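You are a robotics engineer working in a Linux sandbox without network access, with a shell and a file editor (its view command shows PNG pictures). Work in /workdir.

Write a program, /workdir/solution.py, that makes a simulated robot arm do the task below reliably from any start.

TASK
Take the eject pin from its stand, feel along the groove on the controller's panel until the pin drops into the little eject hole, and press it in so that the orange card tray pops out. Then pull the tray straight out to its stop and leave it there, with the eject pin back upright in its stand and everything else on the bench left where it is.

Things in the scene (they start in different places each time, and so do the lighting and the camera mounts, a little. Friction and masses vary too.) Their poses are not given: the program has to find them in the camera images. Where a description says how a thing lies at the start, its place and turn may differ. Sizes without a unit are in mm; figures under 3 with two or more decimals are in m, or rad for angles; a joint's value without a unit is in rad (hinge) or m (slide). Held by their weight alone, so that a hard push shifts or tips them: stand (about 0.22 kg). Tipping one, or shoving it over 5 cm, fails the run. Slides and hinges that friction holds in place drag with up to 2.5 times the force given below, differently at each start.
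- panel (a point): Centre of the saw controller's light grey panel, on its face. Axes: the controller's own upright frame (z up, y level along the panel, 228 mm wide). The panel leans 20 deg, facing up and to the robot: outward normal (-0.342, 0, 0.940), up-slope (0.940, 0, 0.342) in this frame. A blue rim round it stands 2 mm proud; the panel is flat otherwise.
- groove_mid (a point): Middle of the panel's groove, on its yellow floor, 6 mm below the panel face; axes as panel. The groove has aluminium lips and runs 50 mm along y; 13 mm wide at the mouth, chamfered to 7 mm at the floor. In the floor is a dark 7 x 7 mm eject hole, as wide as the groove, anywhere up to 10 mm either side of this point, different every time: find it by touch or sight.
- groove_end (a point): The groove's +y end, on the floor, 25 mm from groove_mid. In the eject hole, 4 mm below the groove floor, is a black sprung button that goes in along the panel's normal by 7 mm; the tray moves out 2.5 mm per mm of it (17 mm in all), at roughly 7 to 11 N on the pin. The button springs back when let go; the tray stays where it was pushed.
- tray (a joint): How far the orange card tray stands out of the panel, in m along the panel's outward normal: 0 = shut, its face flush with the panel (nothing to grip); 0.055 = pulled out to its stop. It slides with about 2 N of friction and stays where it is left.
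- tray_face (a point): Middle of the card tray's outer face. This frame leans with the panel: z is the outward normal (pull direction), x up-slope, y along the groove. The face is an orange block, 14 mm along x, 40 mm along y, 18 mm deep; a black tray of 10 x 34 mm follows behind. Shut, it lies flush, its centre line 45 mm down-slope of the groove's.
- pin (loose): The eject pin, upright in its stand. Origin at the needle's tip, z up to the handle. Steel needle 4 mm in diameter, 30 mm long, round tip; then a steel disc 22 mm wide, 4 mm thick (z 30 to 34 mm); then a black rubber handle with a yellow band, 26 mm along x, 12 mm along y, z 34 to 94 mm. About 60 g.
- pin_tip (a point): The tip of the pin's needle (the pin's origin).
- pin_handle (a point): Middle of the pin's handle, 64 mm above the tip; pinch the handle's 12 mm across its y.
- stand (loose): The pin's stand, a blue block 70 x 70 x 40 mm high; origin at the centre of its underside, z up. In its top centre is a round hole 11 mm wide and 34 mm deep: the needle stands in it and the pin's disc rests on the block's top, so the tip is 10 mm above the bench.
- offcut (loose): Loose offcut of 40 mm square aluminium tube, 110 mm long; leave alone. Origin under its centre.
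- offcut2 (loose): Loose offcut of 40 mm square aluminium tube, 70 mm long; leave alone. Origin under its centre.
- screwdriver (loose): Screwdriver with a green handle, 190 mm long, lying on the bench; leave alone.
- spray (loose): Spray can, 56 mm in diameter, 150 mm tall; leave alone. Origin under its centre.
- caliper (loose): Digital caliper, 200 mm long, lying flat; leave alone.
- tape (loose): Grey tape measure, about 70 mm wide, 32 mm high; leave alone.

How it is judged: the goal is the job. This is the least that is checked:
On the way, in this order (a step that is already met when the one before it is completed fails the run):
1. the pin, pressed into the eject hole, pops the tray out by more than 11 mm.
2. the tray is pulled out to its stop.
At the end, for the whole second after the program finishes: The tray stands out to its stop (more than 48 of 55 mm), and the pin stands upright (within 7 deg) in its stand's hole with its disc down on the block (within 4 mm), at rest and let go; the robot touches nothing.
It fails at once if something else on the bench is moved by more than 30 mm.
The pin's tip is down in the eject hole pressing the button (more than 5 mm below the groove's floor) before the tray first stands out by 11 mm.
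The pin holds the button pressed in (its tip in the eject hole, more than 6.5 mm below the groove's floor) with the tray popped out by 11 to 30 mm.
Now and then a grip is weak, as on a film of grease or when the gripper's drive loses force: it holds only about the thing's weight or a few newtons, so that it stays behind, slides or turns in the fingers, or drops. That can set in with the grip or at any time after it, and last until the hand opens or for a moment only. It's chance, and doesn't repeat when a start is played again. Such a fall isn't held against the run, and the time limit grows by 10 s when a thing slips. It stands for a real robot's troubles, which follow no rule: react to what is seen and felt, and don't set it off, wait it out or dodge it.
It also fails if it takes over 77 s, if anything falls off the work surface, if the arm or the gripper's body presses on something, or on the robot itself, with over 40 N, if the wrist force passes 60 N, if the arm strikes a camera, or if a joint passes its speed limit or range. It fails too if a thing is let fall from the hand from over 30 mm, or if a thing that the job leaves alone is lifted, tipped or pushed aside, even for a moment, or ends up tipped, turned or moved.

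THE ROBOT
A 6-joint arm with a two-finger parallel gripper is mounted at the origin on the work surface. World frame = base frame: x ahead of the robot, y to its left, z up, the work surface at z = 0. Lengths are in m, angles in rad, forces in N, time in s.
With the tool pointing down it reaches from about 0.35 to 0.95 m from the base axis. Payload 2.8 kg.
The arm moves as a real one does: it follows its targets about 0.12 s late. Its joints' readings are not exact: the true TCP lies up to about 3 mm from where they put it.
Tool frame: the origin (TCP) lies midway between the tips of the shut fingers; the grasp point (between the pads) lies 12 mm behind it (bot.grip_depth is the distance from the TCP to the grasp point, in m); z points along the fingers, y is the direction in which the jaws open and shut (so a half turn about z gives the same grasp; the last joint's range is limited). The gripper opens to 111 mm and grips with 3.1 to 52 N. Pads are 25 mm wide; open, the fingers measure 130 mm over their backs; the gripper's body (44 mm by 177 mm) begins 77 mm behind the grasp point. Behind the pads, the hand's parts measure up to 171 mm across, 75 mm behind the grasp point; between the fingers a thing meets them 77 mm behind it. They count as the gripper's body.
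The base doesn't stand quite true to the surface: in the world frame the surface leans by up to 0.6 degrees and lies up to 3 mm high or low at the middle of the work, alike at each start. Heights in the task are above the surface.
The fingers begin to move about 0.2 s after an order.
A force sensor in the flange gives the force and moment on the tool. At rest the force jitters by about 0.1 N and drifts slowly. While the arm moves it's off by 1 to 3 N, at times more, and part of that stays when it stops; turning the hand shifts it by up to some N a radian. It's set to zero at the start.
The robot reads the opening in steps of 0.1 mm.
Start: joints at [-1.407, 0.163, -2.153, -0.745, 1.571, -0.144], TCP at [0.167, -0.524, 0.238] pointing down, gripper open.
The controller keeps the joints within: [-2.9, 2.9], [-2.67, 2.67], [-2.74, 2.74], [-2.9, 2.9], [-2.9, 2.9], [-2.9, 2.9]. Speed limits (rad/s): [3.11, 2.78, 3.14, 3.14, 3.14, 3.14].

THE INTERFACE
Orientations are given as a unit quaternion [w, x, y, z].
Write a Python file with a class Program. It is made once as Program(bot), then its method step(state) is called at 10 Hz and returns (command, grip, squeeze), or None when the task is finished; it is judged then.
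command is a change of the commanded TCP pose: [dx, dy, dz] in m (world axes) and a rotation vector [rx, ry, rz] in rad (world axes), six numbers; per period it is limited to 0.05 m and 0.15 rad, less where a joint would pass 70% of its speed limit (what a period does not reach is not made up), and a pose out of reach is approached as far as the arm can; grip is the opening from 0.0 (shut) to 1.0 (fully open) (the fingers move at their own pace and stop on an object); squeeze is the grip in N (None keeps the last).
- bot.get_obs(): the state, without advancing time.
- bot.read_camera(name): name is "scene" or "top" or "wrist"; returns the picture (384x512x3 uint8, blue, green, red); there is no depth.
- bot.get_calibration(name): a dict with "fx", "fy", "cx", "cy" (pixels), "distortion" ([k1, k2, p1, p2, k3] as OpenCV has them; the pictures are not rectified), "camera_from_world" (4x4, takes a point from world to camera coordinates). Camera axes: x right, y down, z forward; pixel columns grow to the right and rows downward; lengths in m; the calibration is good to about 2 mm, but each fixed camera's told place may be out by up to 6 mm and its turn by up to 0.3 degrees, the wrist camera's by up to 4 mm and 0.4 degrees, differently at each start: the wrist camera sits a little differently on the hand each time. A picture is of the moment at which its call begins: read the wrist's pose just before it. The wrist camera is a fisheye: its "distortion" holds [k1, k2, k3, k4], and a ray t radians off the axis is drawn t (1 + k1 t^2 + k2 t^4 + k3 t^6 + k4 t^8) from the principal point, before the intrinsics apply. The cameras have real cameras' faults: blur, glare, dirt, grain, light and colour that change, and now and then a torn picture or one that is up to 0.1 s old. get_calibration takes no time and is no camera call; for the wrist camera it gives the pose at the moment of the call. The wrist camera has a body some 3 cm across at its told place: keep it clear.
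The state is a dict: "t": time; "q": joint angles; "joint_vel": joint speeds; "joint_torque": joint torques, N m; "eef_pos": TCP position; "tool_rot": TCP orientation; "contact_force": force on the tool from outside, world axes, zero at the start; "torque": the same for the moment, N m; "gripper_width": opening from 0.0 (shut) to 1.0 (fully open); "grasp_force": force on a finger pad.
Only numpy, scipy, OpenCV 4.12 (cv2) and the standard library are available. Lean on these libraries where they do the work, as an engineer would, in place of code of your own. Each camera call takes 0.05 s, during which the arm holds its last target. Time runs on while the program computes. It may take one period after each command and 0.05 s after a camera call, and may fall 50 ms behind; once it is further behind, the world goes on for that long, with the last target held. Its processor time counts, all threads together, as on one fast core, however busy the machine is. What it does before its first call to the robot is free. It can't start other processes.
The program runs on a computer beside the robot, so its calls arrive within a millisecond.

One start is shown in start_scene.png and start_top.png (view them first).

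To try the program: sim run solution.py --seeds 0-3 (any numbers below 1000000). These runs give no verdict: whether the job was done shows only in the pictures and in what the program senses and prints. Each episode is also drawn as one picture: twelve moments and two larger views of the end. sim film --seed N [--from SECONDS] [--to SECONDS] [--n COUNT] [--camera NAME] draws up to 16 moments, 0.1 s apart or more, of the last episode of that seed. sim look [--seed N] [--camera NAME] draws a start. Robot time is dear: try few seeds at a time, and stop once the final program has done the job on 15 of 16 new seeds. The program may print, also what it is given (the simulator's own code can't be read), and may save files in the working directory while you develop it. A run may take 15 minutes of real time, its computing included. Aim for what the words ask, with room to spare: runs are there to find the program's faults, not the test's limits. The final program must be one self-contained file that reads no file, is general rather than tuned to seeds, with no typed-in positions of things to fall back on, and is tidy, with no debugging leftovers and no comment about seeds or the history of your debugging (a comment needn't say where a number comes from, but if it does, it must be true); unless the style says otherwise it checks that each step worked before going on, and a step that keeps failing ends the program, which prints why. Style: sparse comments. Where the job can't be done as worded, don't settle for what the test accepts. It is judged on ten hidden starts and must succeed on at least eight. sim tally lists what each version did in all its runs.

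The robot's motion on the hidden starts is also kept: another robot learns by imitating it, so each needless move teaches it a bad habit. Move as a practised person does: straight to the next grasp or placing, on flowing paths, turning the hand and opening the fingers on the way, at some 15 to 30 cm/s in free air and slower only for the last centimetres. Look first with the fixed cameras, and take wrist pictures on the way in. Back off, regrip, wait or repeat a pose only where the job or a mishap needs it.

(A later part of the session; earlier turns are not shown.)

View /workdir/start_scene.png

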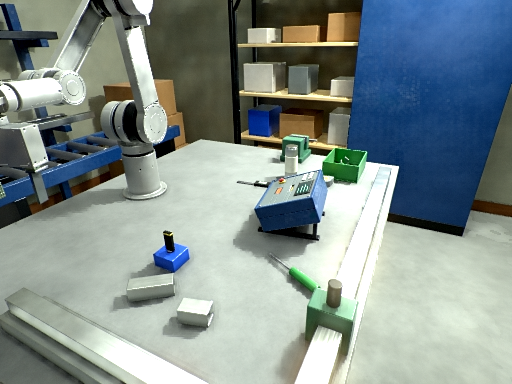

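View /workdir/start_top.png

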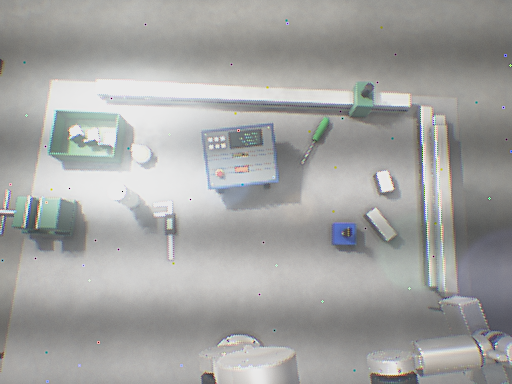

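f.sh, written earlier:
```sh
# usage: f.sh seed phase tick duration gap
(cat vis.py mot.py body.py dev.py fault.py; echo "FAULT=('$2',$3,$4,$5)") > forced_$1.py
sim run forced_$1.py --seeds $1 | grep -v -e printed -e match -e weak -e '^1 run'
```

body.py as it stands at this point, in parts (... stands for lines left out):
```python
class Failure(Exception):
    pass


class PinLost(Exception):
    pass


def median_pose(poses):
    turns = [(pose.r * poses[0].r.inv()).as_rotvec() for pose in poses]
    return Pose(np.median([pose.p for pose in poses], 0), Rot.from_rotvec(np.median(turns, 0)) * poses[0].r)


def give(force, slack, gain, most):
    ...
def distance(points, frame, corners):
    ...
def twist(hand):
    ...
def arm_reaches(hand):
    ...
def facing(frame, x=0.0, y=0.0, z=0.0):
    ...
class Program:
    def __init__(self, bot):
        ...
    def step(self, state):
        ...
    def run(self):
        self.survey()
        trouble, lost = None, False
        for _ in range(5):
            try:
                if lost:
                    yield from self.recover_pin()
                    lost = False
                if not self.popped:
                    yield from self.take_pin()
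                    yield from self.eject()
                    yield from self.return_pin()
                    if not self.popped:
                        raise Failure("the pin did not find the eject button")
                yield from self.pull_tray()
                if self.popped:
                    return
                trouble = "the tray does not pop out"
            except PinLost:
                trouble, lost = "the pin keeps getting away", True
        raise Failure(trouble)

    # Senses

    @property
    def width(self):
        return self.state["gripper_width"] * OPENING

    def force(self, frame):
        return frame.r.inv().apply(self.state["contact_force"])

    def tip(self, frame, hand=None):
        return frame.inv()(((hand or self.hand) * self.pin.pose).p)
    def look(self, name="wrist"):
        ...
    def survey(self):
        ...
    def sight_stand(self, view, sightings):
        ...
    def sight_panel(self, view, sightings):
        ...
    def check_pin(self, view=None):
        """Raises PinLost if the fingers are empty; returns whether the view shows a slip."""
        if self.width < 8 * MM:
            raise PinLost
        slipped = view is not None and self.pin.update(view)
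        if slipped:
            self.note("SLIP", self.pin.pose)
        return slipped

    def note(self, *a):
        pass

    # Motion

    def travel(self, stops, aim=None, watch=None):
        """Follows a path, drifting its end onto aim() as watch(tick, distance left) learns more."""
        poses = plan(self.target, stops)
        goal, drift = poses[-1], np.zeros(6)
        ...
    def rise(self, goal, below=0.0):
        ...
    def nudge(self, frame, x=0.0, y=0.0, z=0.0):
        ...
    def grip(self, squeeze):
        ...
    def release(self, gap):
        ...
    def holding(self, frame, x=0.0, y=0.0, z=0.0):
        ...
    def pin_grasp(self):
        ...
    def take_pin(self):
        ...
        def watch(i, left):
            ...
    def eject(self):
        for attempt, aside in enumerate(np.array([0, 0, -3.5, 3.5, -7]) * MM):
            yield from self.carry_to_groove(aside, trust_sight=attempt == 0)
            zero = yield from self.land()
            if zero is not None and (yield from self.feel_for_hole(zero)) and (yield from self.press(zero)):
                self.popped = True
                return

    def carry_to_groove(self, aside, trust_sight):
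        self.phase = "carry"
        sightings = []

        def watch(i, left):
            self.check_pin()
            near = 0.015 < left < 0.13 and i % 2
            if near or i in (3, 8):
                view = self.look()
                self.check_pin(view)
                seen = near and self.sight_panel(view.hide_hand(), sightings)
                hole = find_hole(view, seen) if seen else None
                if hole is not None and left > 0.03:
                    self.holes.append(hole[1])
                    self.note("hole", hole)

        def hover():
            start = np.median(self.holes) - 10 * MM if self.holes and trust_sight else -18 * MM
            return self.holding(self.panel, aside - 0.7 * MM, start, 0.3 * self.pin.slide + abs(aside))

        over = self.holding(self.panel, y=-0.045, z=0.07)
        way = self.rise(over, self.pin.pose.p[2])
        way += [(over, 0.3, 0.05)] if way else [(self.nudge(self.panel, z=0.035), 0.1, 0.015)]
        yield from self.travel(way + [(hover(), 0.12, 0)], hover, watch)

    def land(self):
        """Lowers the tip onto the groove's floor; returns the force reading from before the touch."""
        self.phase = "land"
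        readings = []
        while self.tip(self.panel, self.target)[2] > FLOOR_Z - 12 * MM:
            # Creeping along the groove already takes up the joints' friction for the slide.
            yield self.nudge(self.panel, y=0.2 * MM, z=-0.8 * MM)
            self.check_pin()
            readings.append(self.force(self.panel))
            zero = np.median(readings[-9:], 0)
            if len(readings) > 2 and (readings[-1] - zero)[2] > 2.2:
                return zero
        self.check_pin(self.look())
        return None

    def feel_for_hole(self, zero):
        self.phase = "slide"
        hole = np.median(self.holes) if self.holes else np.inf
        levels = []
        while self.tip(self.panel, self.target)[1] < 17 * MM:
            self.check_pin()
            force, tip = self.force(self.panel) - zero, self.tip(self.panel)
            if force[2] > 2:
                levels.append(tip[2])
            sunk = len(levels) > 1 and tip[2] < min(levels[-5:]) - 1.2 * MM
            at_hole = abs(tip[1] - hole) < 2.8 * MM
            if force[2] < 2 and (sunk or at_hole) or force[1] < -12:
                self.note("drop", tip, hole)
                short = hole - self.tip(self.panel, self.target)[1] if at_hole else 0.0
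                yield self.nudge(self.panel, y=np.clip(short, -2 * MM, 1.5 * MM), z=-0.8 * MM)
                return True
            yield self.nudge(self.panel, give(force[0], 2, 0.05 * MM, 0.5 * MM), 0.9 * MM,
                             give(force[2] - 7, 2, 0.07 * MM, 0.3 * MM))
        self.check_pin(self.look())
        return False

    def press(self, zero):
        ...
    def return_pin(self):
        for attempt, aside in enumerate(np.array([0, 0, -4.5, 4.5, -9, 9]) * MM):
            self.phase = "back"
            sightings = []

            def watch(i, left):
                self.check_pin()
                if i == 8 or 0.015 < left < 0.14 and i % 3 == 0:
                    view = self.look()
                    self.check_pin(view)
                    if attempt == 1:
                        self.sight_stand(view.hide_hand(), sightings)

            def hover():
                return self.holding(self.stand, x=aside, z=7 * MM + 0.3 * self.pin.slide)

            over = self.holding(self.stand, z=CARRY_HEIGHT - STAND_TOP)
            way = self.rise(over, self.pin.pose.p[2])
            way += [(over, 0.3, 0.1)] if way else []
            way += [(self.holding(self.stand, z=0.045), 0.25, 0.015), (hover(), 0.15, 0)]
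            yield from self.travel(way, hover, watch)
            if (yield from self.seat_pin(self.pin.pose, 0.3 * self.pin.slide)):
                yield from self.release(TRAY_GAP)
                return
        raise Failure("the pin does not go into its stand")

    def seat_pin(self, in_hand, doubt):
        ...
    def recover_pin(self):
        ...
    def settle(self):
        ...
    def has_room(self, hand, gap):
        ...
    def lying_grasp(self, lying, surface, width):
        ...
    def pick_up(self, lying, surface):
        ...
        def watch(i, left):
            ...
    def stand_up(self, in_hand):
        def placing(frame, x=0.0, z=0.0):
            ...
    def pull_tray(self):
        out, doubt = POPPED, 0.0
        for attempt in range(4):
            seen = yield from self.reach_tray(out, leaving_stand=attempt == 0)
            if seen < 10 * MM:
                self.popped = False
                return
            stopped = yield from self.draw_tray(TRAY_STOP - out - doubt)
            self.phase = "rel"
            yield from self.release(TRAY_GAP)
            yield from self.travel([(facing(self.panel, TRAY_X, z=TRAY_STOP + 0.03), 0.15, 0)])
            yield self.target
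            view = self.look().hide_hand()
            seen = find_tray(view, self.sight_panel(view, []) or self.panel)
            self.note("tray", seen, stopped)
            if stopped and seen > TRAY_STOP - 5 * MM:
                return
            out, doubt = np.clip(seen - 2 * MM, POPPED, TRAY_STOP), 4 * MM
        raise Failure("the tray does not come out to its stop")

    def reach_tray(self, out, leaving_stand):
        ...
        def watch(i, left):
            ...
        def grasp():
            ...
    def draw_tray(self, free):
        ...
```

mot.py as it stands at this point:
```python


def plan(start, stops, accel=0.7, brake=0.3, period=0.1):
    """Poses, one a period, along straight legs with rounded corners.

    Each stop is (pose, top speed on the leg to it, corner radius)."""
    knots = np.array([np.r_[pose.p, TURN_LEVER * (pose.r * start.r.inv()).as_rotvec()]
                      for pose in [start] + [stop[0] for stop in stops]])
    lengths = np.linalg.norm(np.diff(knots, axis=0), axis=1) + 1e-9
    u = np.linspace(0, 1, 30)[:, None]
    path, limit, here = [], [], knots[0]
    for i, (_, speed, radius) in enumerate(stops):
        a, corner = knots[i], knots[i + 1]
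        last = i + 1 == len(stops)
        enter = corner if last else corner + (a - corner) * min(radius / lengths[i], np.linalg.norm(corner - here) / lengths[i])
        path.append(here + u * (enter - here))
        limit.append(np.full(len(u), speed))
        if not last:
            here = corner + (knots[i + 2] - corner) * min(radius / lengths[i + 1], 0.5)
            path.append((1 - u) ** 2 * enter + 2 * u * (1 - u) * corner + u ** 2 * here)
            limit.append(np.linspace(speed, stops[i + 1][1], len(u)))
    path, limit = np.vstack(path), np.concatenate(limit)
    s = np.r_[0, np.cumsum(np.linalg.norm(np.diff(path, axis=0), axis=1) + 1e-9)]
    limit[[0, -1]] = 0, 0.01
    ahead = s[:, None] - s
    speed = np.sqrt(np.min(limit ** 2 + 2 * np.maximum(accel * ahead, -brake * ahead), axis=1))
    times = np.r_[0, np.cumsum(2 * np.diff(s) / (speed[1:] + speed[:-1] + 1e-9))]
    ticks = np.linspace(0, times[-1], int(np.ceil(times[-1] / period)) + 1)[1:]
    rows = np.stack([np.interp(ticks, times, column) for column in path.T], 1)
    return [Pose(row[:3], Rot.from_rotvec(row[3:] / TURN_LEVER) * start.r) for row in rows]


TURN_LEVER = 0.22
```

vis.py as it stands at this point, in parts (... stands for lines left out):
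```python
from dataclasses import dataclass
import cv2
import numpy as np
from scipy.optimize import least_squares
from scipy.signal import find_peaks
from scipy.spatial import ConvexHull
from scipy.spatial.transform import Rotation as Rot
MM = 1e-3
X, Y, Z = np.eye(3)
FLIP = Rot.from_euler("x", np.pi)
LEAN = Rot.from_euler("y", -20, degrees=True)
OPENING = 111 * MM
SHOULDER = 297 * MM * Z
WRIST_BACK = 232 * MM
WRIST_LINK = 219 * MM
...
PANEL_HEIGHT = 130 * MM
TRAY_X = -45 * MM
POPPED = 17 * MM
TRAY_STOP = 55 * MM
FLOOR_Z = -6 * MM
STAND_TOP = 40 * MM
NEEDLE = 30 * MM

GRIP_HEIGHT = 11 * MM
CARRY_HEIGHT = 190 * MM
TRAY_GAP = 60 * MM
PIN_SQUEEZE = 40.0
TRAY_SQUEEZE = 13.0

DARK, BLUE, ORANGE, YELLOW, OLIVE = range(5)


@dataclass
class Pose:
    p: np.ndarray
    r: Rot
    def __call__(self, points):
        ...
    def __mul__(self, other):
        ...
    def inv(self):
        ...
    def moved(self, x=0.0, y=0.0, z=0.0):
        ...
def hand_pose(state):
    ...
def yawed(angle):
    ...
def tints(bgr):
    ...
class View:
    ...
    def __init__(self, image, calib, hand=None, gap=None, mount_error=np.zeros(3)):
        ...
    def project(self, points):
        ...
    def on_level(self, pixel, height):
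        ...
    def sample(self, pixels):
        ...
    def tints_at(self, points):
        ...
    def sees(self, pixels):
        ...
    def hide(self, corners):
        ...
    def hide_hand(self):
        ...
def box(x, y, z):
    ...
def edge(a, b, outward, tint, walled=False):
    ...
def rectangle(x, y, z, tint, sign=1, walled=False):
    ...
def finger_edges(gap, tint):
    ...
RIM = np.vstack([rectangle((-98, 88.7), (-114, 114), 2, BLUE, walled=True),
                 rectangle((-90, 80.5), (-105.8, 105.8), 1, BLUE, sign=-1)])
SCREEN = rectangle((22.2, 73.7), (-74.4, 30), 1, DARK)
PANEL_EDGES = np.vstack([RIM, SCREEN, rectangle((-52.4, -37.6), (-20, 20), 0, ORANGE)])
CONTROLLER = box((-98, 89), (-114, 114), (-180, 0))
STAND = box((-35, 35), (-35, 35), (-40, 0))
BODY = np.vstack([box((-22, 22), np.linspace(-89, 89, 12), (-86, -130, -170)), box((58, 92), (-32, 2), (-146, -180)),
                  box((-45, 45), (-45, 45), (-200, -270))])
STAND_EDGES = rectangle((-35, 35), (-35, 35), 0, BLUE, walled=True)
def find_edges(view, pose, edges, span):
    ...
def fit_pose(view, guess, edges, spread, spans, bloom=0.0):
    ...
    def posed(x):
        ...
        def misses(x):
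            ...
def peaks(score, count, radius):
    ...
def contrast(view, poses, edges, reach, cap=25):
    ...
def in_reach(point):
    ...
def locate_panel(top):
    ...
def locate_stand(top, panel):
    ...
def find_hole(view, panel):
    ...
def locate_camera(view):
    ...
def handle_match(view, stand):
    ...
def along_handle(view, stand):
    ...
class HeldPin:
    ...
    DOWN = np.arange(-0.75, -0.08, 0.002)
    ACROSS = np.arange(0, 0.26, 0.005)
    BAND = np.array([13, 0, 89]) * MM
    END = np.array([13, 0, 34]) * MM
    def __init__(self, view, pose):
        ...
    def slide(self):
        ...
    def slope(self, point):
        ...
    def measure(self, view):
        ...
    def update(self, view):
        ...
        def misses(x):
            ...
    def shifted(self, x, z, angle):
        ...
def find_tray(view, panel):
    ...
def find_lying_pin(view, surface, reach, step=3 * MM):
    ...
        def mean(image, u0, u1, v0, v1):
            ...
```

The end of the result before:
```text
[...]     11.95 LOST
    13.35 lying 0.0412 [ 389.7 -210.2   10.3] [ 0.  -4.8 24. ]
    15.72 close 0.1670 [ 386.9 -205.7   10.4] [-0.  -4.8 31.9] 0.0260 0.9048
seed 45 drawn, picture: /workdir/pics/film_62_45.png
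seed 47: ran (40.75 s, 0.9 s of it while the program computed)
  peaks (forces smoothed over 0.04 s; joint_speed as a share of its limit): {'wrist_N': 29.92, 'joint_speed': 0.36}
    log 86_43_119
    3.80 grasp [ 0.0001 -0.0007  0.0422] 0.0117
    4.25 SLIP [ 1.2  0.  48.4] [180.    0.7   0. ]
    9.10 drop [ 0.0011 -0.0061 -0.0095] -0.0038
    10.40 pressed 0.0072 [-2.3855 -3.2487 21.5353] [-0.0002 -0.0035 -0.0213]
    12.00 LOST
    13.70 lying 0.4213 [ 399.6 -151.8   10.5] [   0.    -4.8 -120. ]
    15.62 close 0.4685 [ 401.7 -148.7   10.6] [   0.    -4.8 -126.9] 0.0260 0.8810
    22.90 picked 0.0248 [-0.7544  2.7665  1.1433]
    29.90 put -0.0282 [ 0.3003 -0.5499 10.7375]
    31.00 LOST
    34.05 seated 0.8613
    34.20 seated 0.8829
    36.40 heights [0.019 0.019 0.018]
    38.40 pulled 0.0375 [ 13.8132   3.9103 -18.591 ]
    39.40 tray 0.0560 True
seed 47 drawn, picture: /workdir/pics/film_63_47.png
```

```bash
cd /workdir; python3 - <<'E'
s=open('body.py').read()
s=s.replace("def median_pose",'class PinSlid(Exception):\n    pass\n\n\ndef median_pose')
a=s.index("        trouble, lost = None");b=s.index("    # Senses")
s=s[:a]+'''        trouble, lost = None, False
        for _ in range(5):
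            try:
                if lost:
                    yield from self.recover_pin()
                    lost = False
                if not self.popped:
                    yield from self.use_pin()
                if self.popped:
                    yield from self.pull_tray()
                if self.popped:
                    return
                trouble = "the pin keeps slipping or the tray does not pop out"
            except PinLost:
                trouble, lost = "the pin keeps getting away", True
        raise Failure(trouble)

    def use_pin(self):
        yield from self.take_pin()
        try:
            yield from self.eject()
        except PinSlid:
            yield from self.settle()
            self.check_pin(self.look())
            yield from self.return_pin()
            return
        yield from self.return_pin()
        if not self.popped:
            raise Failure("the pin did not find the eject button")

'''+s[b:]
s=s.replace("""                self.check_pin(view)
                seen = near""","""                if self.check_pin(view) and self.pin.slide > 20 * MM:
                    raise PinSlid
                seen = near""")
s=s.replace("""            way = self.rise(over, self.pin.pose.p[2])
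            way += [(over, 0.3, 0.1)] if way else []
            way += [(self.holding(self.stand, z=0.045), 0.25, 0.015), (hover(), 0.15, 0)]
            yield from self.travel(way, hover, watch)
""","""            tip = self.tip(self.stand)
            afar = np.hypot(*tip[:2]) > 0.06
            way = self.rise(over, self.pin.pose.p[2]) + [(over, 0.3, 0.1)] if afar else []
            if attempt or tip[2] > 0 or afar:
                way += [(self.holding(self.stand, z=0.045), 0.25, 0.015), (hover(), 0.15, 0)]
                yield from self.travel(way, hover, watch)
""")
s=s.replace("""        way = self.rise(over, self.pin.pose.p[2])
        way += [(over, 0.3, 0.05)] if way else [(self.nudge(self.panel, z=0.035), 0.1, 0.015)]
""","""        if retry:
            way = [(self.nudge(self.panel, z=0.04), 0.1, 0.015)]
        else:
            way = self.rise(over, self.pin.pose.p[2]) + [(over, 0.3, 0.05)]
""").replace("trust_sight=attempt == 0","retry=attempt > 0").replace("aside, trust_sight)","aside, retry)").replace("self.holes and trust_sight","self.holes and not retry")
open('body.py','w').write(s)
E
for a in "50 carry 1 3 14" "51 pull 3 3 46" "52 carry 2 2 14"; do bash f.sh $a; done
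```

```text
seed 50: ran (26.7 s)
  peaks (forces smoothed over 0.04 s; joint_speed as a share of its limit): {'wrist_N': 27.16, 'joint_speed': 0.28}
    log 90_45_137
    3.70 grasp [0.0002 0.0003 0.0421] 0.0117
    4.15 SLIP [-1.2  0.  64.6] [180.   -1.4   0. ]
    4.50 LOST
    8.00 grasp [0.0008 0.0002 0.0413] 0.0117
    13.10 drop [ 0.0014 -0.0003 -0.0096] 0.0018
    14.50 pressed 0.0075 [ 0.7384 -0.2084 20.6438] [-0.0001  0.0013 -0.0209]
    19.00 put -0.0301 [-1.9281  0.8802  7.0676]
    19.70 seated 0.8433
    19.85 seated 0.8533
    22.25 heights [0.021 0.019 0.017]
    24.25 pulled 0.0378 [ 13.3863   2.242  -17.488 ]
    25.35 tray 0.0570 True
seed 50 drawn, picture: /workdir/pics/film_64_50.png
seed 51: ran (26.15 s)
  peaks (forces smoothed over 0.04 s; joint_speed as a share of its limit): {'wrist_N': 28.05, 'joint_speed': 0.31}
    log 84_55_119
    3.60 grasp [-0.0002 -0.001   0.0423] 0.0117
    8.50 drop [ 0.0008 -0.0086 -0.0085] -0.0065
    9.70 pressed 0.0069 [-3.2284 -2.2879 19.3314] [-0.0005 -0.0066 -0.0202]
    14.20 put -0.0300 [-0.4343  0.4329  6.0204]
    14.90 seated 0.8586
    15.05 seated 0.8879
    17.45 heights [0.022 0.022 0.021]
    19.65 tray 0.0270 False
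    20.70 heights [0.027 0.026]
    23.80 pulled 0.0331 [ 13.1679  -1.7848 -18.7676]
    24.80 tray 0.0590 True
seed 51 drawn, picture: /workdir/pics/film_65_51.png
seed 52: ran (25.9 s)
  peaks (forces smoothed over 0.04 s; joint_speed as a share of its limit): {'wrist_N': 27.68, 'joint_speed': 0.29}
    log 92_45_126
    3.70 grasp [0.0004 0.0003 0.0419] 0.0117
    4.15 SLIP [ 0.   0.  65.8] [180.    1.2   0. ]
    4.50 LOST
    8.00 grasp [ 0.0002 -0.0002  0.0415] 0.0117
    12.75 drop [ 0.0005  0.0063 -0.0088] 0.0085
    13.85 pressed 0.0066 [-0.669  -0.0513 14.6213] [-0.0008  0.0087 -0.0195]
    18.30 put -0.0302 [-2.0536  1.091   6.2229]
    19.00 seated 0.8614
    19.15 seated 0.8676
    21.45 heights [0.017 0.018 0.017]
    23.55 pulled 0.0376 [  4.4316   5.4021 -10.2275]
    24.55 tray 0.0570 True
seed 52 drawn, picture: /workdir/pics/film_66_52.png
```

```bash
cd /workdir; sed -i 's/> FLOOR_Z - 12 \* MM/> FLOOR_Z - 14 * MM/; s/start, 0.3 \* self.pin.slide + abs(aside))/start, 0.3 * self.pin.slide + abs(aside) - 1 * MM)/' body.py
bash f.sh 53 carry 7 1 11.9
(cat vis.py mot.py body.py dev.py; echo "find_hole = lambda *a: None") > forced_blind.py; sim run forced_blind.py --seeds 54-55 | grep -v -e match -e seated -e drawn
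(cat vis.py mot.py body.py dev.py; cat <<'E'
_h = Program.holding
Program.holding = lambda s, f, x=0., y=0., z=0.: _h(s, f, x + 0.006, y, z)
E
) > forced_aim.py; sim run forced_aim.py --seeds 56 | grep -v -e match -e seated -e drawn
```

```text
seed 53: ran (22.05 s)
  peaks (forces smoothed over 0.04 s; joint_speed as a share of its limit): {'wrist_N': 26.1, 'joint_speed': 0.3}
    log 104_37_121
    3.90 grasp [-0.0002 -0.0001  0.0421] 0.0117
    8.75 drop [ 0.0013  0.0003 -0.0086] 0.0025
    10.25 pressed 0.0076 [-0.5603 -0.3387 21.3925] [-0.0004  0.0013 -0.0199]
    14.55 put -0.0302 [-1.5419  0.0733  4.024 ]
    15.25 seated 0.8609
    15.40 seated 0.9062
    17.60 heights [0.022 0.022 0.018]
    19.60 pulled 0.0377 [ 10.0115  -0.5839 -15.479 ]
    20.70 tray 0.0570 True
seed 53 drawn, picture: /workdir/pics/film_67_53.png
seed 54: ran (28.85 s)
  peaks (forces smoothed over 0.04 s; joint_speed as a share of its limit): {'wrist_N': 26.27, 'joint_speed': 0.34}
  printed:
    log 95_44_116
    3.80 grasp [-0.0006 -0.0006  0.0423] 0.0117
    15.60 drop [ 0.0013 -0.0014 -0.0089] inf
    16.90 pressed 0.0074 [ 1.8363 -1.3325 18.1762] [-0.0021 -0.0001 -0.0192]
    21.35 put -0.0300 [-1.3521  0.1793  6.0617]
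    24.50 heights [0.021 0.02  0.019]
    26.40 pulled 0.0375 [ 11.7272   4.6295 -12.9843]
    27.50 tray 0.0570 True
    weak []
seed 55: ran (23.85 s)
  peaks (forces smoothed over 0.04 s; joint_speed as a share of its limit): {'wrist_N': 30.63, 'joint_speed': 0.3}
  printed:
    log 95_39_119
    3.90 grasp [-0.0001  0.0001  0.0421] 0.0117
    10.25 drop [-0.0017  0.0032 -0.0102] inf
    11.55 pressed 0.0076 [-4.3421 -3.7475 21.6014] [-0.0017  0.0042 -0.0203]
    16.15 put -0.0302 [-2.6895  0.7828 10.7311]
    19.40 heights [0.025 0.024 0.021]
    21.50 pulled 0.0377 [ 14.353    6.3591 -22.0003]
    22.50 tray 0.0590 True
    weak []
2 run
seed 56: ran (34.75 s)
  peaks (forces smoothed over 0.04 s; joint_speed as a share of its limit): {'wrist_N': 28.32, 'joint_speed': 0.29}
  printed:
    log 101_49_127
    3.90 grasp [-0.0009 -0.0011  0.0424] 0.0117
    20.25 drop [ 0.0023 -0.007  -0.0077] -0.0050
    21.65 pressed 0.0073 [ 5.2019  0.4015 19.8005] [-0.0018 -0.0062 -0.0196]
    24.70 put -0.0013 [-2.8983  2.6759 13.683 ]
    27.45 put -0.0300 [-0.5835  0.2185  5.6506]
    30.30 heights [0.023 0.021 0.019]
    32.30 pulled 0.0376 [ 11.877   -3.5337 -18.8101]
    33.40 tray 0.0570 True
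    weak []
1 run
```

```bash
cd /workdir; python3 - <<'E'
s=open('body.py').read()
s=s.replace("""            yield self.nudge(self.panel, give(force[0], 2, 0.05 * MM, 0.5 * MM), 0.9 * MM,
                             give(force[2] - 7, 2, 0.07 * MM, 0.3 * MM))
""","""            along, lift = (0.9 * MM, give(force[2] - 7, 2, 0.07 * MM, 0.3 * MM)) if force[2] > 2 else (0.5 * MM, -0.45 * MM)
            yield self.nudge(self.panel, give(force[0], 2, 0.05 * MM, 0.5 * MM), along, lift)
""")
s=s.replace("""            if stopped and seen > TRAY_STOP - 5 * MM:
""","""            if stopped and seen > TRAY_STOP - 5 * MM:
                print("Done: the pin is back in its stand and the tray is out at its stop.")
""")
open('body.py','w').write(s)
s=open('mot.py').read().replace("\n\nTURN_LEVER = 0.22\n","");open('mot.py','w').write(s)
s=open('vis.py').read().replace("TRAY_SQUEEZE = 13.0\n","TRAY_SQUEEZE = 13.0\nTURN_LEVER = 0.22  # path length that one radian of turning counts for\n")
s='"""Pops the card tray with the eject pin, puts the pin back, and pulls the tray out to its stop."""\n'+s
open('vis.py','w').write(s)
E
cat > build.py <<'E'
import re
s=''.join(open(f).read() for f in ('vis.py','mot.py','body.py'))
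s=s.replace("    def note(self, *a):\n        pass\n\n","")
s=s.replace("""        slipped = view is not None and self.pin.update(view)
        if slipped:
            self.note("SLIP", self.pin.pose)
        return slipped
""","        return view is not None and self.pin.update(view)\n")
s=re.sub(r"(?m)^ +self\.(note\(|phase = ).*\n","",s)
open('solution.py','w').write(s)
E
python3 build.py; bash f.sh 53 carry 7 1 12.4; cat solution.py
```

```text
seed 53: ran (31.2 s)
  peaks (forces smoothed over 0.04 s; joint_speed as a share of its limit): {'wrist_N': 28.26, 'joint_speed': 0.3}
    Done: the pin is back in its stand and the tray is out at its stop.
    log 104_37_121
    3.90 grasp [-0.0002 -0.0001  0.0421] 0.0117
    4.90 SLIP [-2.7  0.  68. ] [180.   -1.9   0. ]
    5.25 SLIP [-3.9  0.  82.4] [180.   -1.1   0. ]
    10.45 put -0.0302 [-0.4444  0.1858  3.9199]
    12.95 grasp [-0.0003 -0.0005  0.0418] 0.0117
    17.90 drop [-0.0005  0.0008 -0.008 ] 0.0025
    19.40 pressed 0.0077 [ 1.7569  3.4616 24.2048] [-0.0041  0.0025 -0.0199]
    23.70 put -0.0300 [-0.5861  0.1772  5.832 ]
    24.40 seated 0.8711
    24.55 seated 0.9104
    26.75 heights [0.022 0.022 0.019]
    28.75 pulled 0.0376 [ 14.999    0.2145 -20.0931]
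    29.85 tray 0.0570 True
seed 53 drawn, picture: /workdir/pics/film_71_53.png
"""Pops the card tray with the eject pin, puts the pin back, and pulls the tray out to its stop."""
from dataclasses import dataclass

import cv2
import numpy as np
from scipy.optimize import least_squares
from scipy.signal import find_peaks
from scipy.spatial import ConvexHull
from scipy.spatial.transform import Rotation as Rot

MM = 1e-3
X, Y, Z = np.eye(3)
FLIP = Rot.from_euler("x", np.pi)
LEAN = Rot.from_euler("y", -20, degrees=True)
OPENING = 111 * MM
SHOULDER = 297 * MM * Z
WRIST_BACK = 232 * MM
WRIST_LINK = 219 * MM

# Panel frame: origin on the face over the groove's middle, x up-slope, z outward.
PANEL_HEIGHT = 130 * MM
TRAY_X = -45 * MM
POPPED = 17 * MM
TRAY_STOP = 55 * MM
FLOOR_Z = -6 * MM
STAND_TOP = 40 * MM
NEEDLE = 30 * MM

GRIP_HEIGHT = 11 * MM
CARRY_HEIGHT = 190 * MM
TRAY_GAP = 60 * MM
PIN_SQUEEZE = 40.0
TRAY_SQUEEZE = 13.0
TURN_LEVER = 0.22  # path length that one radian of turning counts for

DARK, BLUE, ORANGE, YELLOW, OLIVE = range(5)


@dataclass
class Pose:
    p: np.ndarray
    r: Rot

    def __call__(self, points):
        points = np.asarray(points, float)
        return points @ self.r.as_matrix().T + self.p

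    def __mul__(self, other):
        return Pose(self(other.p), self.r * other.r)

    def inv(self):
        return Pose(-self.r.inv().apply(self.p), self.r.inv())

    def moved(self, x=0.0, y=0.0, z=0.0):
        return Pose(self([x, y, z]), self.r)


def hand_pose(state):
    return Pose(np.array(state["eef_pos"]), Rot.from_quat(np.roll(state["tool_rot"], -1)))


def yawed(angle):
    return Rot.from_euler("z", angle)


def tints(bgr):
    """How dark, blue, orange, yellow and olive the colour samples are."""
    b, g, r = np.moveaxis(bgr, -1, 0)
    return np.stack([-(b + g + r) / 3, b - (g + r) / 2, r - (g + b) / 2, (r + g) / 2 - b, g - 2 * b], -1)


class View:
    """One picture with the camera that took it."""

    def __init__(self, image, calib, hand=None, gap=None, mount_error=np.zeros(3)):
        self.image = cv2.GaussianBlur(cv2.medianBlur(image, 3).astype(np.float32), (0, 0), 0.7)
        self.k = np.array([[calib["fx"], 0, calib["cx"]], [0, calib["fy"], calib["cy"]], [0, 0, 1]])
        self.dist = np.asarray(calib["distortion"], float)
        self.lens = cv2.fisheye if len(self.dist) == 4 else cv2
        m = np.linalg.inv(calib["camera_from_world"])
        self.camera = Pose(m[:3, 3], Rot.from_matrix(m[:3, :3]))
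        self.clear = np.ones(image.shape[:2], np.uint8)
        self.hand, self.gap = hand, gap
        if hand is not None:
            self.camera.p = self.camera.p + hand.r.apply(mount_error)
        self.to_camera = self.camera.inv()

    def project(self, points):
        local = self.to_camera(points)
        local[..., 2] = np.maximum(local[..., 2], 0.01)
        pixels = self.lens.projectPoints(local.reshape(-1, 1, 3), np.zeros(3), np.zeros(3), self.k, self.dist)[0]
        return pixels.reshape(local.shape[:-1] + (2,))

    def on_level(self, pixel, height):
        flat = self.lens.undistortPoints(np.array([[pixel]], float), self.k, self.dist).ravel()
        ray = self.camera.r.apply([*flat, 1])
        return self.camera.p + ray * (height - self.camera.p[2]) / ray[2]

    def sample(self, pixels):
        grid = pixels.reshape(-1, pixels.shape[-2], 2).astype(np.float32)
        colours = cv2.remap(self.image, grid, None, cv2.INTER_LINEAR, borderMode=cv2.BORDER_REPLICATE)
        return colours.reshape(pixels.shape[:-1] + (3,))

    def tints_at(self, points):
        return tints(self.sample(self.project(points)))

    def sees(self, pixels):
        grid = pixels.reshape(-1, pixels.shape[-2], 2).astype(np.float32)
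        return cv2.remap(self.clear, grid, None, cv2.INTER_NEAREST).reshape(pixels.shape[:-1]) > 0

    def hide(self, corners):
        hull = cv2.convexHull(np.round(self.project(corners)).astype(np.int32))
        cv2.fillConvexPoly(self.clear, hull, 0)
        cv2.polylines(self.clear, [hull], True, 0, 7)

    def hide_hand(self):
        for side in (-1, 1):
            self.hide(self.hand([[x, side * (self.gap / 2 + y), z] for x in (-13 * MM, 13 * MM)
                                 for y, z in ((0, 0), (5 * MM, 0), (0, -0.07), (20 * MM, -0.07))]))
        for y in range(-100, 100, 25):
            self.hide(self.hand(box((-100, 23), (y, y + 25), [-84])))
        return self


def box(x, y, z):
    return np.array([[a, b, c] for a in x for b in y for c in z]) * MM


def edge(a, b, outward, tint, walled=False):
    """Rows of point, outward direction, tint that falls outward, and whether a wall hides the edge."""
    a, b = np.array(a, float), np.array(b, float)
    count = int(np.clip(np.linalg.norm(b - a) / 4, 3, 20))
    points = a + (b - a) * np.linspace(0.12, 0.88, count)[:, None]
    return np.c_[points * MM, np.tile([*outward, tint, walled], (count, 1))]


def rectangle(x, y, z, tint, sign=1, walled=False):
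    sides = [((x[i], y[0], z), (x[i], y[1], z), s * X) for i, s in enumerate((-sign, sign))]
    sides += [((x[0], y[i], z), (x[1], y[i], z), s * Y) for i, s in enumerate((-sign, sign))]
    return np.vstack([edge(a, b, n, tint, walled) for a, b, n in sides])


def finger_edges(gap, tint):
    y = gap / 2 / MM
    return np.vstack([e for s in (-1, 1) for e in (
        edge((12.5, s * y, 0), (-12.5, s * y, 0), Z - s * Y, tint),
        edge((-12.5, s * y, 0), (-12.5, s * y, -35), -X - s * Y, tint),
        edge((12.5, s * (y + 5.8), 0), (12.5, s * (y + 10), -45), X + s * Y, tint))])


RIM = np.vstack([rectangle((-98, 88.7), (-114, 114), 2, BLUE, walled=True),
                 rectangle((-90, 80.5), (-105.8, 105.8), 1, BLUE, sign=-1)])
SCREEN = rectangle((22.2, 73.7), (-74.4, 30), 1, DARK)
PANEL_EDGES = np.vstack([RIM, SCREEN, rectangle((-52.4, -37.6), (-20, 20), 0, ORANGE)])
CONTROLLER = box((-98, 89), (-114, 114), (-180, 0))
STAND = box((-35, 35), (-35, 35), (-40, 0))
BODY = np.vstack([box((-22, 22), np.linspace(-89, 89, 12), (-86, -130, -170)), box((58, 92), (-32, 2), (-146, -180)),
                  box((-45, 45), (-45, 45), (-200, -270))])
STAND_EDGES = rectangle((-35, 35), (-35, 35), 0, BLUE, walled=True)


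def find_edges(view, pose, edges, span):
    """Searches across each model edge; returns model points, pixels found and the edges' image normals."""
    points, outward = pose(edges[:, :3]), pose.r.apply(edges[:, 3:6])
    pixels = view.project(points)
    along = np.gradient(pixels, axis=0)
    breaks = np.flatnonzero(np.any(np.diff(edges[:, 3:], axis=0), axis=1))
    along[breaks], along[breaks + 1] = along[breaks - 1], along[breaks + 2]
    normal = along[:, ::-1] * [1, -1] / (np.linalg.norm(along, axis=1, keepdims=True) + 1e-9)
    normal *= np.sign(np.sum(normal * (view.project(points + outward * MM) - pixels), 1))[:, None]
    offsets = np.arange(-span - 1, span + 1.1, 0.5)
    profile = tints(view.sample(pixels[:, None] + offsets[:, None] * normal[:, None]))
    rows = np.arange(len(edges))
    profile = profile[rows, :, edges[:, 6].astype(int)]
    fall = profile[:, :-4] - profile[:, 4:]
    best = np.clip(fall.argmax(1), 1, fall.shape[1] - 2)
    before, peak, after = (fall[rows, best + i] for i in (-1, 0, 1))
    shift = offsets[best + 2] + 0.25 * (before - after) / np.minimum(before - 2 * peak + after, -1e-6)
    sight = view.camera.p - points
    wall_shows = (edges[:, 7] > 0) & (np.sum(outward * sight, 1) > 0.04 * np.linalg.norm(sight, axis=1))
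    usable = view.sees(pixels) & ~wall_shows
    good = usable & (peak > 1.5) & (peak >= np.maximum(before, after))
    return edges[good, :3], (pixels + shift[:, None] * normal)[good], normal[good], usable.sum()


def fit_pose(view, guess, edges, spread, spans, bloom=0.0):
    """Fits a pose to the edges seen; returns it and the share of visible edge points that agree.

    spread is the guess's uncertainty (world shift, turn); bloom, in pixels, is that of a
    common outward shift of all edges, such as overexposure causes."""
    spread, x = np.array(spread), np.zeros(7)

    def posed(x):
        return Pose(guess.p + x[:3] * spread[:3], Rot.from_rotvec(x[3:6] * spread[3:]) * guess.r)

    for span in spans:
        points, pixels, normal, visible = find_edges(view, posed(x), edges, span)
        if len(points) < 12:
            return guess, 0.0

        def misses(x):
            return np.r_[np.sum((view.project(posed(x)(points)) - pixels) * normal, 1) + bloom * x[6], x]

        base = misses(x)
        slope = np.stack([(misses(x + 0.01 * e) - base) / 0.01 for e in np.eye(7)], 1)
        fit = least_squares(lambda d: base + slope @ d, np.zeros(7), lambda d: slope.copy(), (-3 - x, 3 - x),
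                            loss="cauchy", f_scale=max(0.7, span / 4), x_scale="jac", max_nfev=15)
        x = np.clip(x + fit.x, -2.99, 2.99)
    return posed(x), np.sum(np.abs(fit.fun[:-7]) < 1) / visible


def peaks(score, count, radius):
    rows, columns = np.nonzero(score == cv2.dilate(score, np.ones((radius, radius))))
    order = np.argsort(-score[rows, columns])[:count]
    return list(zip(columns[order], rows[order]))


def contrast(view, poses, edges, reach, cap=25):
    """Mean fall in tint across the model's edges, for each pose."""
    rows, tint = np.arange(len(edges)), edges[:, 6].astype(int)
    inner, outer = (view.tints_at(np.array([pose(edges[:, :3] + s * reach * edges[:, 3:6]) for pose in poses]))
                    for s in (-1, 1))
    return np.clip(inner - outer, -cap, cap)[:, rows, tint].mean(1)


def in_reach(point):
    return point[0] > 0.2 and 0.3 < np.hypot(*point[:2]) < 0.95


def locate_panel(top):
    orange = cv2.blur(tints(top.image)[..., ORANGE], (9, 5))
    trays = [top.on_level(px, PANEL_HEIGHT + LEAN.apply(TRAY_X * X)[2]) for px in peaks(orange, 20, 15)]
    turns = [yawed(a) * LEAN for a in np.radians(np.arange(-80, 81, 4))]
    poses = [Pose(p, r).moved(x=-TRAY_X) for p in list(filter(in_reach, trays))[:5] for r in turns]
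    if not poses:
        return None, 0.0
    guess = poses[np.argmax(contrast(top, poses, PANEL_EDGES[::3], 4 * MM))]
    return fit_pose(top, guess, PANEL_EDGES, [0.01, 0.01, 0.002, 0.002, 0.002, 0.1], (4, 3, 2))


def locate_stand(top, panel):
    blue = cv2.blur(tints(top.image)[..., BLUE], (15, 15))
    spots = [top.on_level(px, STAND_TOP) for px in peaks(blue, 20, 21)]
    spots = [p for p in spots if in_reach(p) and np.any(np.abs(panel.inv()(p)[:2]) > [0.15, 0.13])]
    if not spots:
        return None, 0.0
    edges = rectangle((-35, 35), (-35, 35), 0, BLUE)
    poses = [Pose(p + [dx, dy, 0], yawed(a)) for p in spots[:2] for a in np.radians(np.arange(-45, 45, 9))
             for dx in (-0.007, 0, 0.007) for dy in (-0.007, 0, 0.007)]
    guess = poses[np.argmax(contrast(top, poses, edges[::2], 6 * MM))]
    return fit_pose(top, guess, edges, [0.01, 0.01, 0.001, 0.002, 0.002, 0.2], (4, 3, 2))


def find_hole(view, panel):
    """The eject hole's place in the panel frame, or None."""
    xs, ys = np.arange(-9, 9.1, 0.5) * MM, np.arange(-22, 22.1, 0.5) * MM
    grid = np.stack(np.meshgrid(xs, ys, [FLOOR_Z], indexing="ij"), -1)[:, :, 0]
    seen = view.tints_at(panel(grid))
    dark = cv2.GaussianBlur(seen[..., DARK] - 0.5 * seen[..., YELLOW], (0, 0), 2.5)
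    score = dark[:, 14:-14] - np.maximum(dark[:, :-28], dark[:, 28:])
    score = score[10:-10]
    row, column = np.unravel_index(score.argmax(), score.shape)
    if score[row, column] < -0.06 * np.median(dark):
        return None
    return np.array([xs[row + 10], ys[column + 14], FLOOR_Z])


def locate_camera(view):
    """The wrist camera's offset from its told place in the hand's frame, from the open fingers' outline."""
    fits = [fit_pose(view, view.hand.moved(x), finger_edges(view.gap, tint), [0.003] * 3 + [0.002] * 3, spans, bloom=0.7)
            for tint in (DARK, OLIVE) for x, spans in ((0, (7, 4, 2)), (-3 * MM, (5, 3, 2)), (3 * MM, (5, 3, 2)))]
    fingers, quality = max(fits, key=lambda fit: fit[1])
    return view.hand.r.inv().apply(view.hand.p - fingers.p), quality


def handle_match(view, stand):
    """How well the outline of a handle standing along the frame's x fits what hides the blue block."""
    corners = view.project(stand(box((-13, 13), (-6, 6), (4, 64))))
    xs = np.linspace(-30, 30, 40) * MM
    pixels = view.project(stand(np.stack(np.meshgrid(xs, xs, [0]), -1)[:, :, 0])).reshape(-1, 2)
    hull = ConvexHull(corners).equations
    inside = np.clip(0.5 - (pixels @ hull[:, :2].T + hull[:, 2]).max(1) / 3, 0, 1)
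    clear = view.sees(pixels)
    if clear.sum() < 200 or inside[clear].std() == 0:
        return 0.0
    return np.corrcoef(inside[clear], -tints(view.sample(pixels[None]))[0, clear, BLUE])[0, 1]


def along_handle(view, stand):
    """Turns the stand's frame by quarters until its x lies along the pin's handle."""
    turned = [Pose(stand.p, stand.r * yawed(a)) for a in (-np.pi / 2, 0, np.pi / 2)]
    return max(turned, key=lambda pose: handle_match(view, pose) + 0.15 * pose.r.apply(X)[0])


class HeldPin:
    """Follows the pin between the fingers by its yellow band and the far end of its black handle.

    Rays are given by their slopes in the hand's frame: dx/dz (DOWN) and dy/dz (ACROSS)."""

    DOWN = np.arange(-0.75, -0.08, 0.002)
    ACROSS = np.arange(0, 0.26, 0.005)
    BAND = np.array([13, 0, 89]) * MM
    END = np.array([13, 0, 34]) * MM

    def __init__(self, view, pose):
        self.first = self.pose = pose
        self.eye = view.hand.inv()(view.camera.p)
        self.band, self.strength = self.slope(pose(self.BAND)), 0.0
        self.ends = [self.slope(pose(self.END))]
        self.reference, self.shift, self.downhill = None, np.zeros(3), 0.0
        self.update(view)

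    @property
    def slide(self):
        return np.linalg.norm(self.pose.p - self.first.p)

    def slope(self, point):
        return (point[0] - self.eye[0]) / (point[2] - self.eye[2])

    def measure(self, view):
        rays = np.stack(np.meshgrid(self.DOWN, self.ACROSS, [1], indexing="ij"), -1)[:, :, 0]
        colours = view.sample(view.project(view.hand(self.eye + rays)))
        depth = (self.BAND[0] - self.eye[0]) / self.DOWN[:, None]
        offside = np.abs(self.eye[1] + self.ACROSS * depth)
< truncated lines 343-722 >
... FLIP))

    def eject(self):
        for attempt, aside in enumerate(np.array([0, 0, -3.5, 3.5, -7]) * MM):
            yield from self.carry_to_groove(aside, retry=attempt > 0)
            zero = yield from self.land()
            if zero is not None and (yield from self.feel_for_hole(zero)) and (yield from self.press(zero)):
                self.popped = True
                return

    def carry_to_groove(self, aside, retry):
        sightings = []

        def watch(i, left):
            self.check_pin()
            near = 0.015 < left < 0.13 and i % 2
            if near or i in (3, 8):
                view = self.look()
                if self.check_pin(view) and self.pin.slide > 20 * MM:
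                    raise PinSlid
                seen = near and self.sight_panel(view.hide_hand(), sightings)
                hole = find_hole(view, seen) if seen else None
                if hole is not None and left > 0.03:
                    self.holes.append(hole[1])

        def hover():
            start = np.median(self.holes) - 10 * MM if self.holes and not retry else -18 * MM
            return self.holding(self.panel, aside - 0.7 * MM, start, 0.3 * self.pin.slide + abs(aside) - 1 * MM)

        over = self.holding(self.panel, y=-0.045, z=0.07)
        if retry:
            way = [(self.nudge(self.panel, z=0.04), 0.1, 0.015)]
        else:
            way = self.rise(over, self.pin.pose.p[2]) + [(over, 0.3, 0.05)]
        yield from self.travel(way + [(hover(), 0.12, 0)], hover, watch)

    def land(self):
        """Lowers the tip onto the groove's floor; returns the force reading from before the touch."""
        readings = []
        while self.tip(self.panel, self.target)[2] > FLOOR_Z - 14 * MM:
            # Creeping along the groove already takes up the joints' friction for the slide.
            yield self.nudge(self.panel, y=0.2 * MM, z=-0.8 * MM)
            self.check_pin()
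            readings.append(self.force(self.panel))
            zero = np.median(readings[-9:], 0)
            if len(readings) > 2 and (readings[-1] - zero)[2] > 2.2:
                return zero
        self.check_pin(self.look())
        return None

    def feel_for_hole(self, zero):
        hole = np.median(self.holes) if self.holes else np.inf
        levels = []
        while self.tip(self.panel, self.target)[1] < 17 * MM:
            self.check_pin()
            force, tip = self.force(self.panel) - zero, self.tip(self.panel)
            if force[2] > 2:
                levels.append(tip[2])
            sunk = len(levels) > 1 and tip[2] < min(levels[-5:]) - 1.2 * MM
            at_hole = abs(tip[1] - hole) < 2.8 * MM
            if force[2] < 2 and (sunk or at_hole) or force[1] < -12:
                short = hole - self.tip(self.panel, self.target)[1] if at_hole else 0.0
                yield self.nudge(self.panel, y=np.clip(short, -2 * MM, 1.5 * MM), z=-0.8 * MM)
                return True
            along, lift = (0.9 * MM, give(force[2] - 7, 2, 0.07 * MM, 0.3 * MM)) if force[2] > 2 else (0.5 * MM, -0.45 * MM)
            yield self.nudge(self.panel, give(force[0], 2, 0.05 * MM, 0.5 * MM), along, lift)
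        self.check_pin(self.look())
        return False

    def press(self, zero):
        """Pushes until the button, having given way over its stroke, is felt to bottom."""
        loads, met, slipped = [], None, False
        for _ in range(45):
            self.check_pin()
            force, height = self.force(self.panel) - zero, self.panel.inv()(self.hand.p)[2]
            if met is None and force[2] > 5:
                met = height
            stroke = 0.0 if met is None else met - height
            loads.append(force[2])
            firm = force[2] > 24
            if firm or stroke > 6.3 * MM and not slipped and force[2] > max(9, np.median(loads[-6:-1]) + 2.5):
                slipped = self.check_pin(self.look())
                if firm or not slipped:
                    return stroke > 5 * MM
            yield self.nudge(self.panel, *give(force[:2], 2, 0.05 * MM, 0.5 * MM), -(1.1 if stroke < 3.5 * MM else 0.6) * MM)
        self.check_pin(self.look())
        return False

    def return_pin(self):
        for attempt, aside in enumerate(np.array([0, 0, -4.5, 4.5, -9, 9]) * MM):
            sightings = []

            def watch(i, left):
                self.check_pin()
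                if i == 8 or 0.015 < left < 0.14 and i % 3 == 0:
                    view = self.look()
                    self.check_pin(view)
                    if attempt == 1:
                        self.sight_stand(view.hide_hand(), sightings)

            def hover():
                return self.holding(self.stand, x=aside, z=7 * MM + 0.3 * self.pin.slide)

            over = self.holding(self.stand, z=CARRY_HEIGHT - STAND_TOP)
            tip = self.tip(self.stand)
            afar = np.hypot(*tip[:2]) > 0.06
            way = self.rise(over, self.pin.pose.p[2]) + [(over, 0.3, 0.1)] if afar else []
            if attempt or tip[2] > 0 or afar:
                way += [(self.holding(self.stand, z=0.045), 0.25, 0.015), (hover(), 0.15, 0)]
                yield from self.travel(way, hover, watch)
            if (yield from self.seat_pin(self.pin.pose, 0.3 * self.pin.slide)):
                yield from self.release(TRAY_GAP)
                return
        raise Failure("the pin does not go into its stand")

    def seat_pin(self, in_hand, doubt):
        """Lowers the pin until something stops it; returns whether its needle went into the stand."""
        readings = []
        for _ in range(60):
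            self.check_pin()
            height, aimed = (self.stand.inv()((hand * in_hand).p)[2] for hand in (self.hand, self.target))
            readings.append(self.force(self.stand))
            force = readings[-1] - np.median(readings[-7:], 0)
            if force[2] > 2.5 or height < -NEEDLE - 5 * MM - doubt:
                break
            speed = np.clip(0.45 * (aimed + NEEDLE - doubt - 1 * MM), 0.7 * MM, 6 * MM if aimed < -4 * MM - doubt else 2 * MM)
            yield self.nudge(self.stand, *give(force[:2], 2, 0.1 * MM, 0.5 * MM), -speed)
        return height < -NEEDLE + 10 * MM

    # A pin that is not where it should be

    def recover_pin(self):
        """Finds the pin and leaves it standing in the stand."""
        self.gap = TRAY_GAP
        spots = [self.stand.p * [1, 1, 0] + [-0.04, 0, 0.2], self.panel([-0.1, 0, 0]) * [1, 1, 0] + [-0.1, 0, 0.22]]
        spots.sort(key=lambda spot: np.linalg.norm(spot - self.hand.p))
        for spot in spots:
            pose = Pose(spot, FLIP)
            yield from self.travel((self.rise(pose) or [(self.target.moved(z=-0.04), 0.2, 0.02)]) + [(pose, 0.25, 0)])
            yield from self.settle()
            view = self.look().hide_hand()
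            seen = self.sight_stand(view, [])
            if seen and handle_match(view, along_handle(view, seen)) > 0.65:
                self.stand = Pose(self.stand.p, along_handle(view, seen).r)
                return
            found = [(*find_lying_pin(view, self.panel, 0.115), self.panel)]
            view.hide(self.panel(CONTROLLER * [1, 1, 0.3]))
            bench = Pose(np.r_[spot[:2] + [0.07, 0], self.panel.p[2] - PANEL_HEIGHT], yawed(0))
            found.append((*find_lying_pin(view, bench, 0.19), bench))
            score, lying, _, surface = max(found, key=lambda f: f[0])
            in_hand = score > 0.035 and (yield from self.pick_up(lying, surface))
            if in_hand:
                yield from self.stand_up(in_hand)
                raise PinLost
        raise Failure("the pin got away and is not to be seen in its stand or lying flat")

    def settle(self):
        """Lets the arm catch up, and accepts where it is if a joint's limit cut the move short."""
        for _ in range(3):
            yield self.target
        if np.linalg.norm(self.hand.p - self.target.p) > 8 * MM:
            self.target = self.hand

    def has_room(self, hand, gap):
        fingers = hand(box((-12.5, 0, 12.5), np.array([-1, 1]) * (gap / 2 / MM + 6), (0, -20, -40, -80)))
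        body = hand(BODY)
        return (arm_reaches(hand) and body[:, 2].min() > 0.042 and
                all(distance(body, frame, solid) > 10 * MM and distance(fingers, frame, solid) > 1 * MM
                    for frame, solid in ((self.panel, CONTROLLER), (self.stand, STAND))))

    def lying_grasp(self, lying, surface, width):
        """The hand leans back from the needle, so that it can later stand the pin up short of horizontal."""
        for lean in np.radians([38, 28, 20]):
            for flip in (0, np.pi):
                turn = lying.r * Rot.from_euler("y", -lean) * FLIP * yawed(flip)
                hand = Pose(lying([-7 * MM, 0, 0]), turn)
                lowest = surface.inv()(hand(box((-12.5, 12.5), [0], [0])))[:, 2].min()
                hand.p = hand.p + surface.r.apply(Z) * (3.5 * MM - lowest)
                if self.has_room(hand, width + 28 * MM) and arm_reaches(hand.moved(z=-0.06)):
                    return hand
        raise Failure("the pin lies where the hand cannot get at it")

    def pick_up(self, lying, surface):
        """Pinches the lying pin if a closer look confirms it; returns its pose in the hand."""
        centre = surface.moved(*surface.inv()(lying.p)[:2])
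        overhead = [facing(centre, x=-0.06, y=-0.015, z=z) for z in (0.08, 0.12, 0.16, 0.2)]
        near = next((pose for pose in overhead if self.has_room(pose, 0.1)), overhead[-1])
        yield from self.travel([(Pose(np.r_[near.p[:2], self.target.p[2]], near.r), 0.25, 0.04), (near, 0.2, 0)])
        yield from self.settle()
        view = self.look().hide_hand()
        score, lying, width = find_lying_pin(view, centre, 0.065, 1.5 * MM)
        outline = rectangle((-30, 30), (-width / 2 / MM, width / 2 / MM), 0, DARK)
        lying, quality = fit_pose(view, lying, outline, [0.003, 0.003, 0.0005, 0.002, 0.002, 0.08], (4, 3, 2), bloom=2.0)
        if score < 0.04 or quality < 0.5:
            return None
        grasp = self.lying_grasp(lying, surface, width)
        self.gap = width + 28 * MM
        yield from self.travel([(grasp.moved(z=-0.06), 0.15, 0)])
        yield from self.settle()
        zero = self.force(surface)

        def watch(i, left):
            if np.linalg.norm(self.force(surface) - zero) > 6:
                raise PinLost

        yield from self.travel([(grasp.moved(z=-0.035), 0.08, 0.005), (grasp, 0.02, 0)], watch=watch)
        yield from self.grip(PIN_SQUEEZE / 2)
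        self.check_pin()
        pin = self.hand.inv() * lying * Pose(64 * MM * X, Rot.from_euler("y", -np.pi / 2))
        return Pose(pin.p * [1, 0, 1], pin.r)

    def stand_up(self, in_hand):
        def placing(frame, x=0.0, z=0.0):
            return frame.moved(x, 0, z) * in_hand.inv()

        frames = [Pose(self.stand.p, self.stand.r * yawed(a)) for a in np.radians([0, 90, 180, 270])]
        frames = [frame for frame in frames if self.has_room(placing(frame, z=-NEEDLE), TRAY_GAP)]
        if not frames:
            raise Failure("there is no room to stand the pin up")
        frame = min(frames, key=lambda frame: abs(twist(placing(frame)) - twist(self.hand)))
        way = [(self.target.moved(z=-0.03), 0.1, 0.015), (Pose(np.r_[self.target.moved(z=-0.06).p[:2], 0.23], self.target.r), 0.2, 0.06),
               (placing(frame, z=0.14), 0.2, 0.06)]
        for aside in np.array([0, -4.5, 4.5, -9, 9]) * MM:
            yield from self.travel(way + [(placing(frame, aside, 0.02), 0.15, 0.005)], watch=lambda *_: self.check_pin())
            yield from self.settle()
            yield from self.travel([(placing(frame, aside, 0.009), 0.05, 0)])
            if (yield from self.seat_pin(in_hand, 3 * MM)):
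                yield from self.release(TRAY_GAP)
                yield from self.travel([(self.target.moved(z=-0.06), 0.15, 0)])
                return
            way = [(self.nudge(frame, z=0.01), 0.05, 0.005)]
        raise Failure("the pin does not go into its stand")

    # The tray

    def pull_tray(self):
        out, doubt = POPPED, 0.0
        for attempt in range(4):
            seen = yield from self.reach_tray(out, leaving_stand=attempt == 0)
            if seen < 10 * MM:
                self.popped = False
                return
            stopped = yield from self.draw_tray(TRAY_STOP - out - doubt)
            yield from self.release(TRAY_GAP)
            yield from self.travel([(facing(self.panel, TRAY_X, z=TRAY_STOP + 0.03), 0.15, 0)])
            yield self.target
            view = self.look().hide_hand()
            seen = find_tray(view, self.sight_panel(view, []) or self.panel)
            if stopped and seen > TRAY_STOP - 5 * MM:
                print("Done: the pin is back in its stand and the tray is out at its stop.")
                return
            out, doubt = np.clip(seen - 2 * MM, POPPED, TRAY_STOP), 4 * MM
        raise Failure("the tray does not come out to its stop")

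    def reach_tray(self, out, leaving_stand):
        """Brings the open fingers round the tray's block; returns how far it was seen to stand out."""
        sightings, heights, matches = [], [], []

        def watch(i, left):
            if leaving_stand and i in (3, 4):
                matches.append(handle_match(self.look().hide_hand(), self.stand))
                if i == 4 and max(matches) < 0.5:
                    raise PinLost
            elif 0.03 < left < 0.13 and i % 2:
                view = self.look().hide_hand()
                seen = self.sight_panel(view, sightings)
                if seen:
                    heights.append(find_tray(view, seen))

        def grasp():
            return facing(self.panel, TRAY_X, z=out - 12.5 * MM)

        over = facing(self.panel, TRAY_X + 0.012, z=0.105)
        way = self.rise(over, 0.01) + [(over, 0.3, 0.06)] if leaving_stand else []
        yield from self.travel(way + [(grasp(), 0.13, 0)], grasp, watch)
        return np.median(heights) if heights else out

    def draw_tray(self, free):
        """Pulls along the panel's normal, slowly once past the free travel; returns whether the stop was felt."""
        panel, zero = self.panel, self.force(self.panel)
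        yield from self.grip(TRAY_SQUEEZE)
        start = panel.inv()(self.hand.p)[2]
        loads = []
        for i in range(50):
            force = self.force(panel) - zero
            drawn, aimed = (panel.inv()(hand.p)[2] - start for hand in (self.hand, self.target))
            loads.append(-force[2])
            if abs(self.width - 40 * MM) > 4 * MM or drawn > free + 10 * MM:
                break
            if loads[-1] > 12 or drawn > free - 5 * MM and i > 5 and loads[-1] > max(np.median(loads) + 4, 7):
                return True
            speed = np.clip(0.4 * (free - 1.5 * MM - aimed), 0.55 * MM, min(1.5 * (i + 1), 5) * MM)
            yield self.nudge(panel, *give(force[:2], 4, 0.08 * MM, 1.5 * MM), speed)
        return False
```

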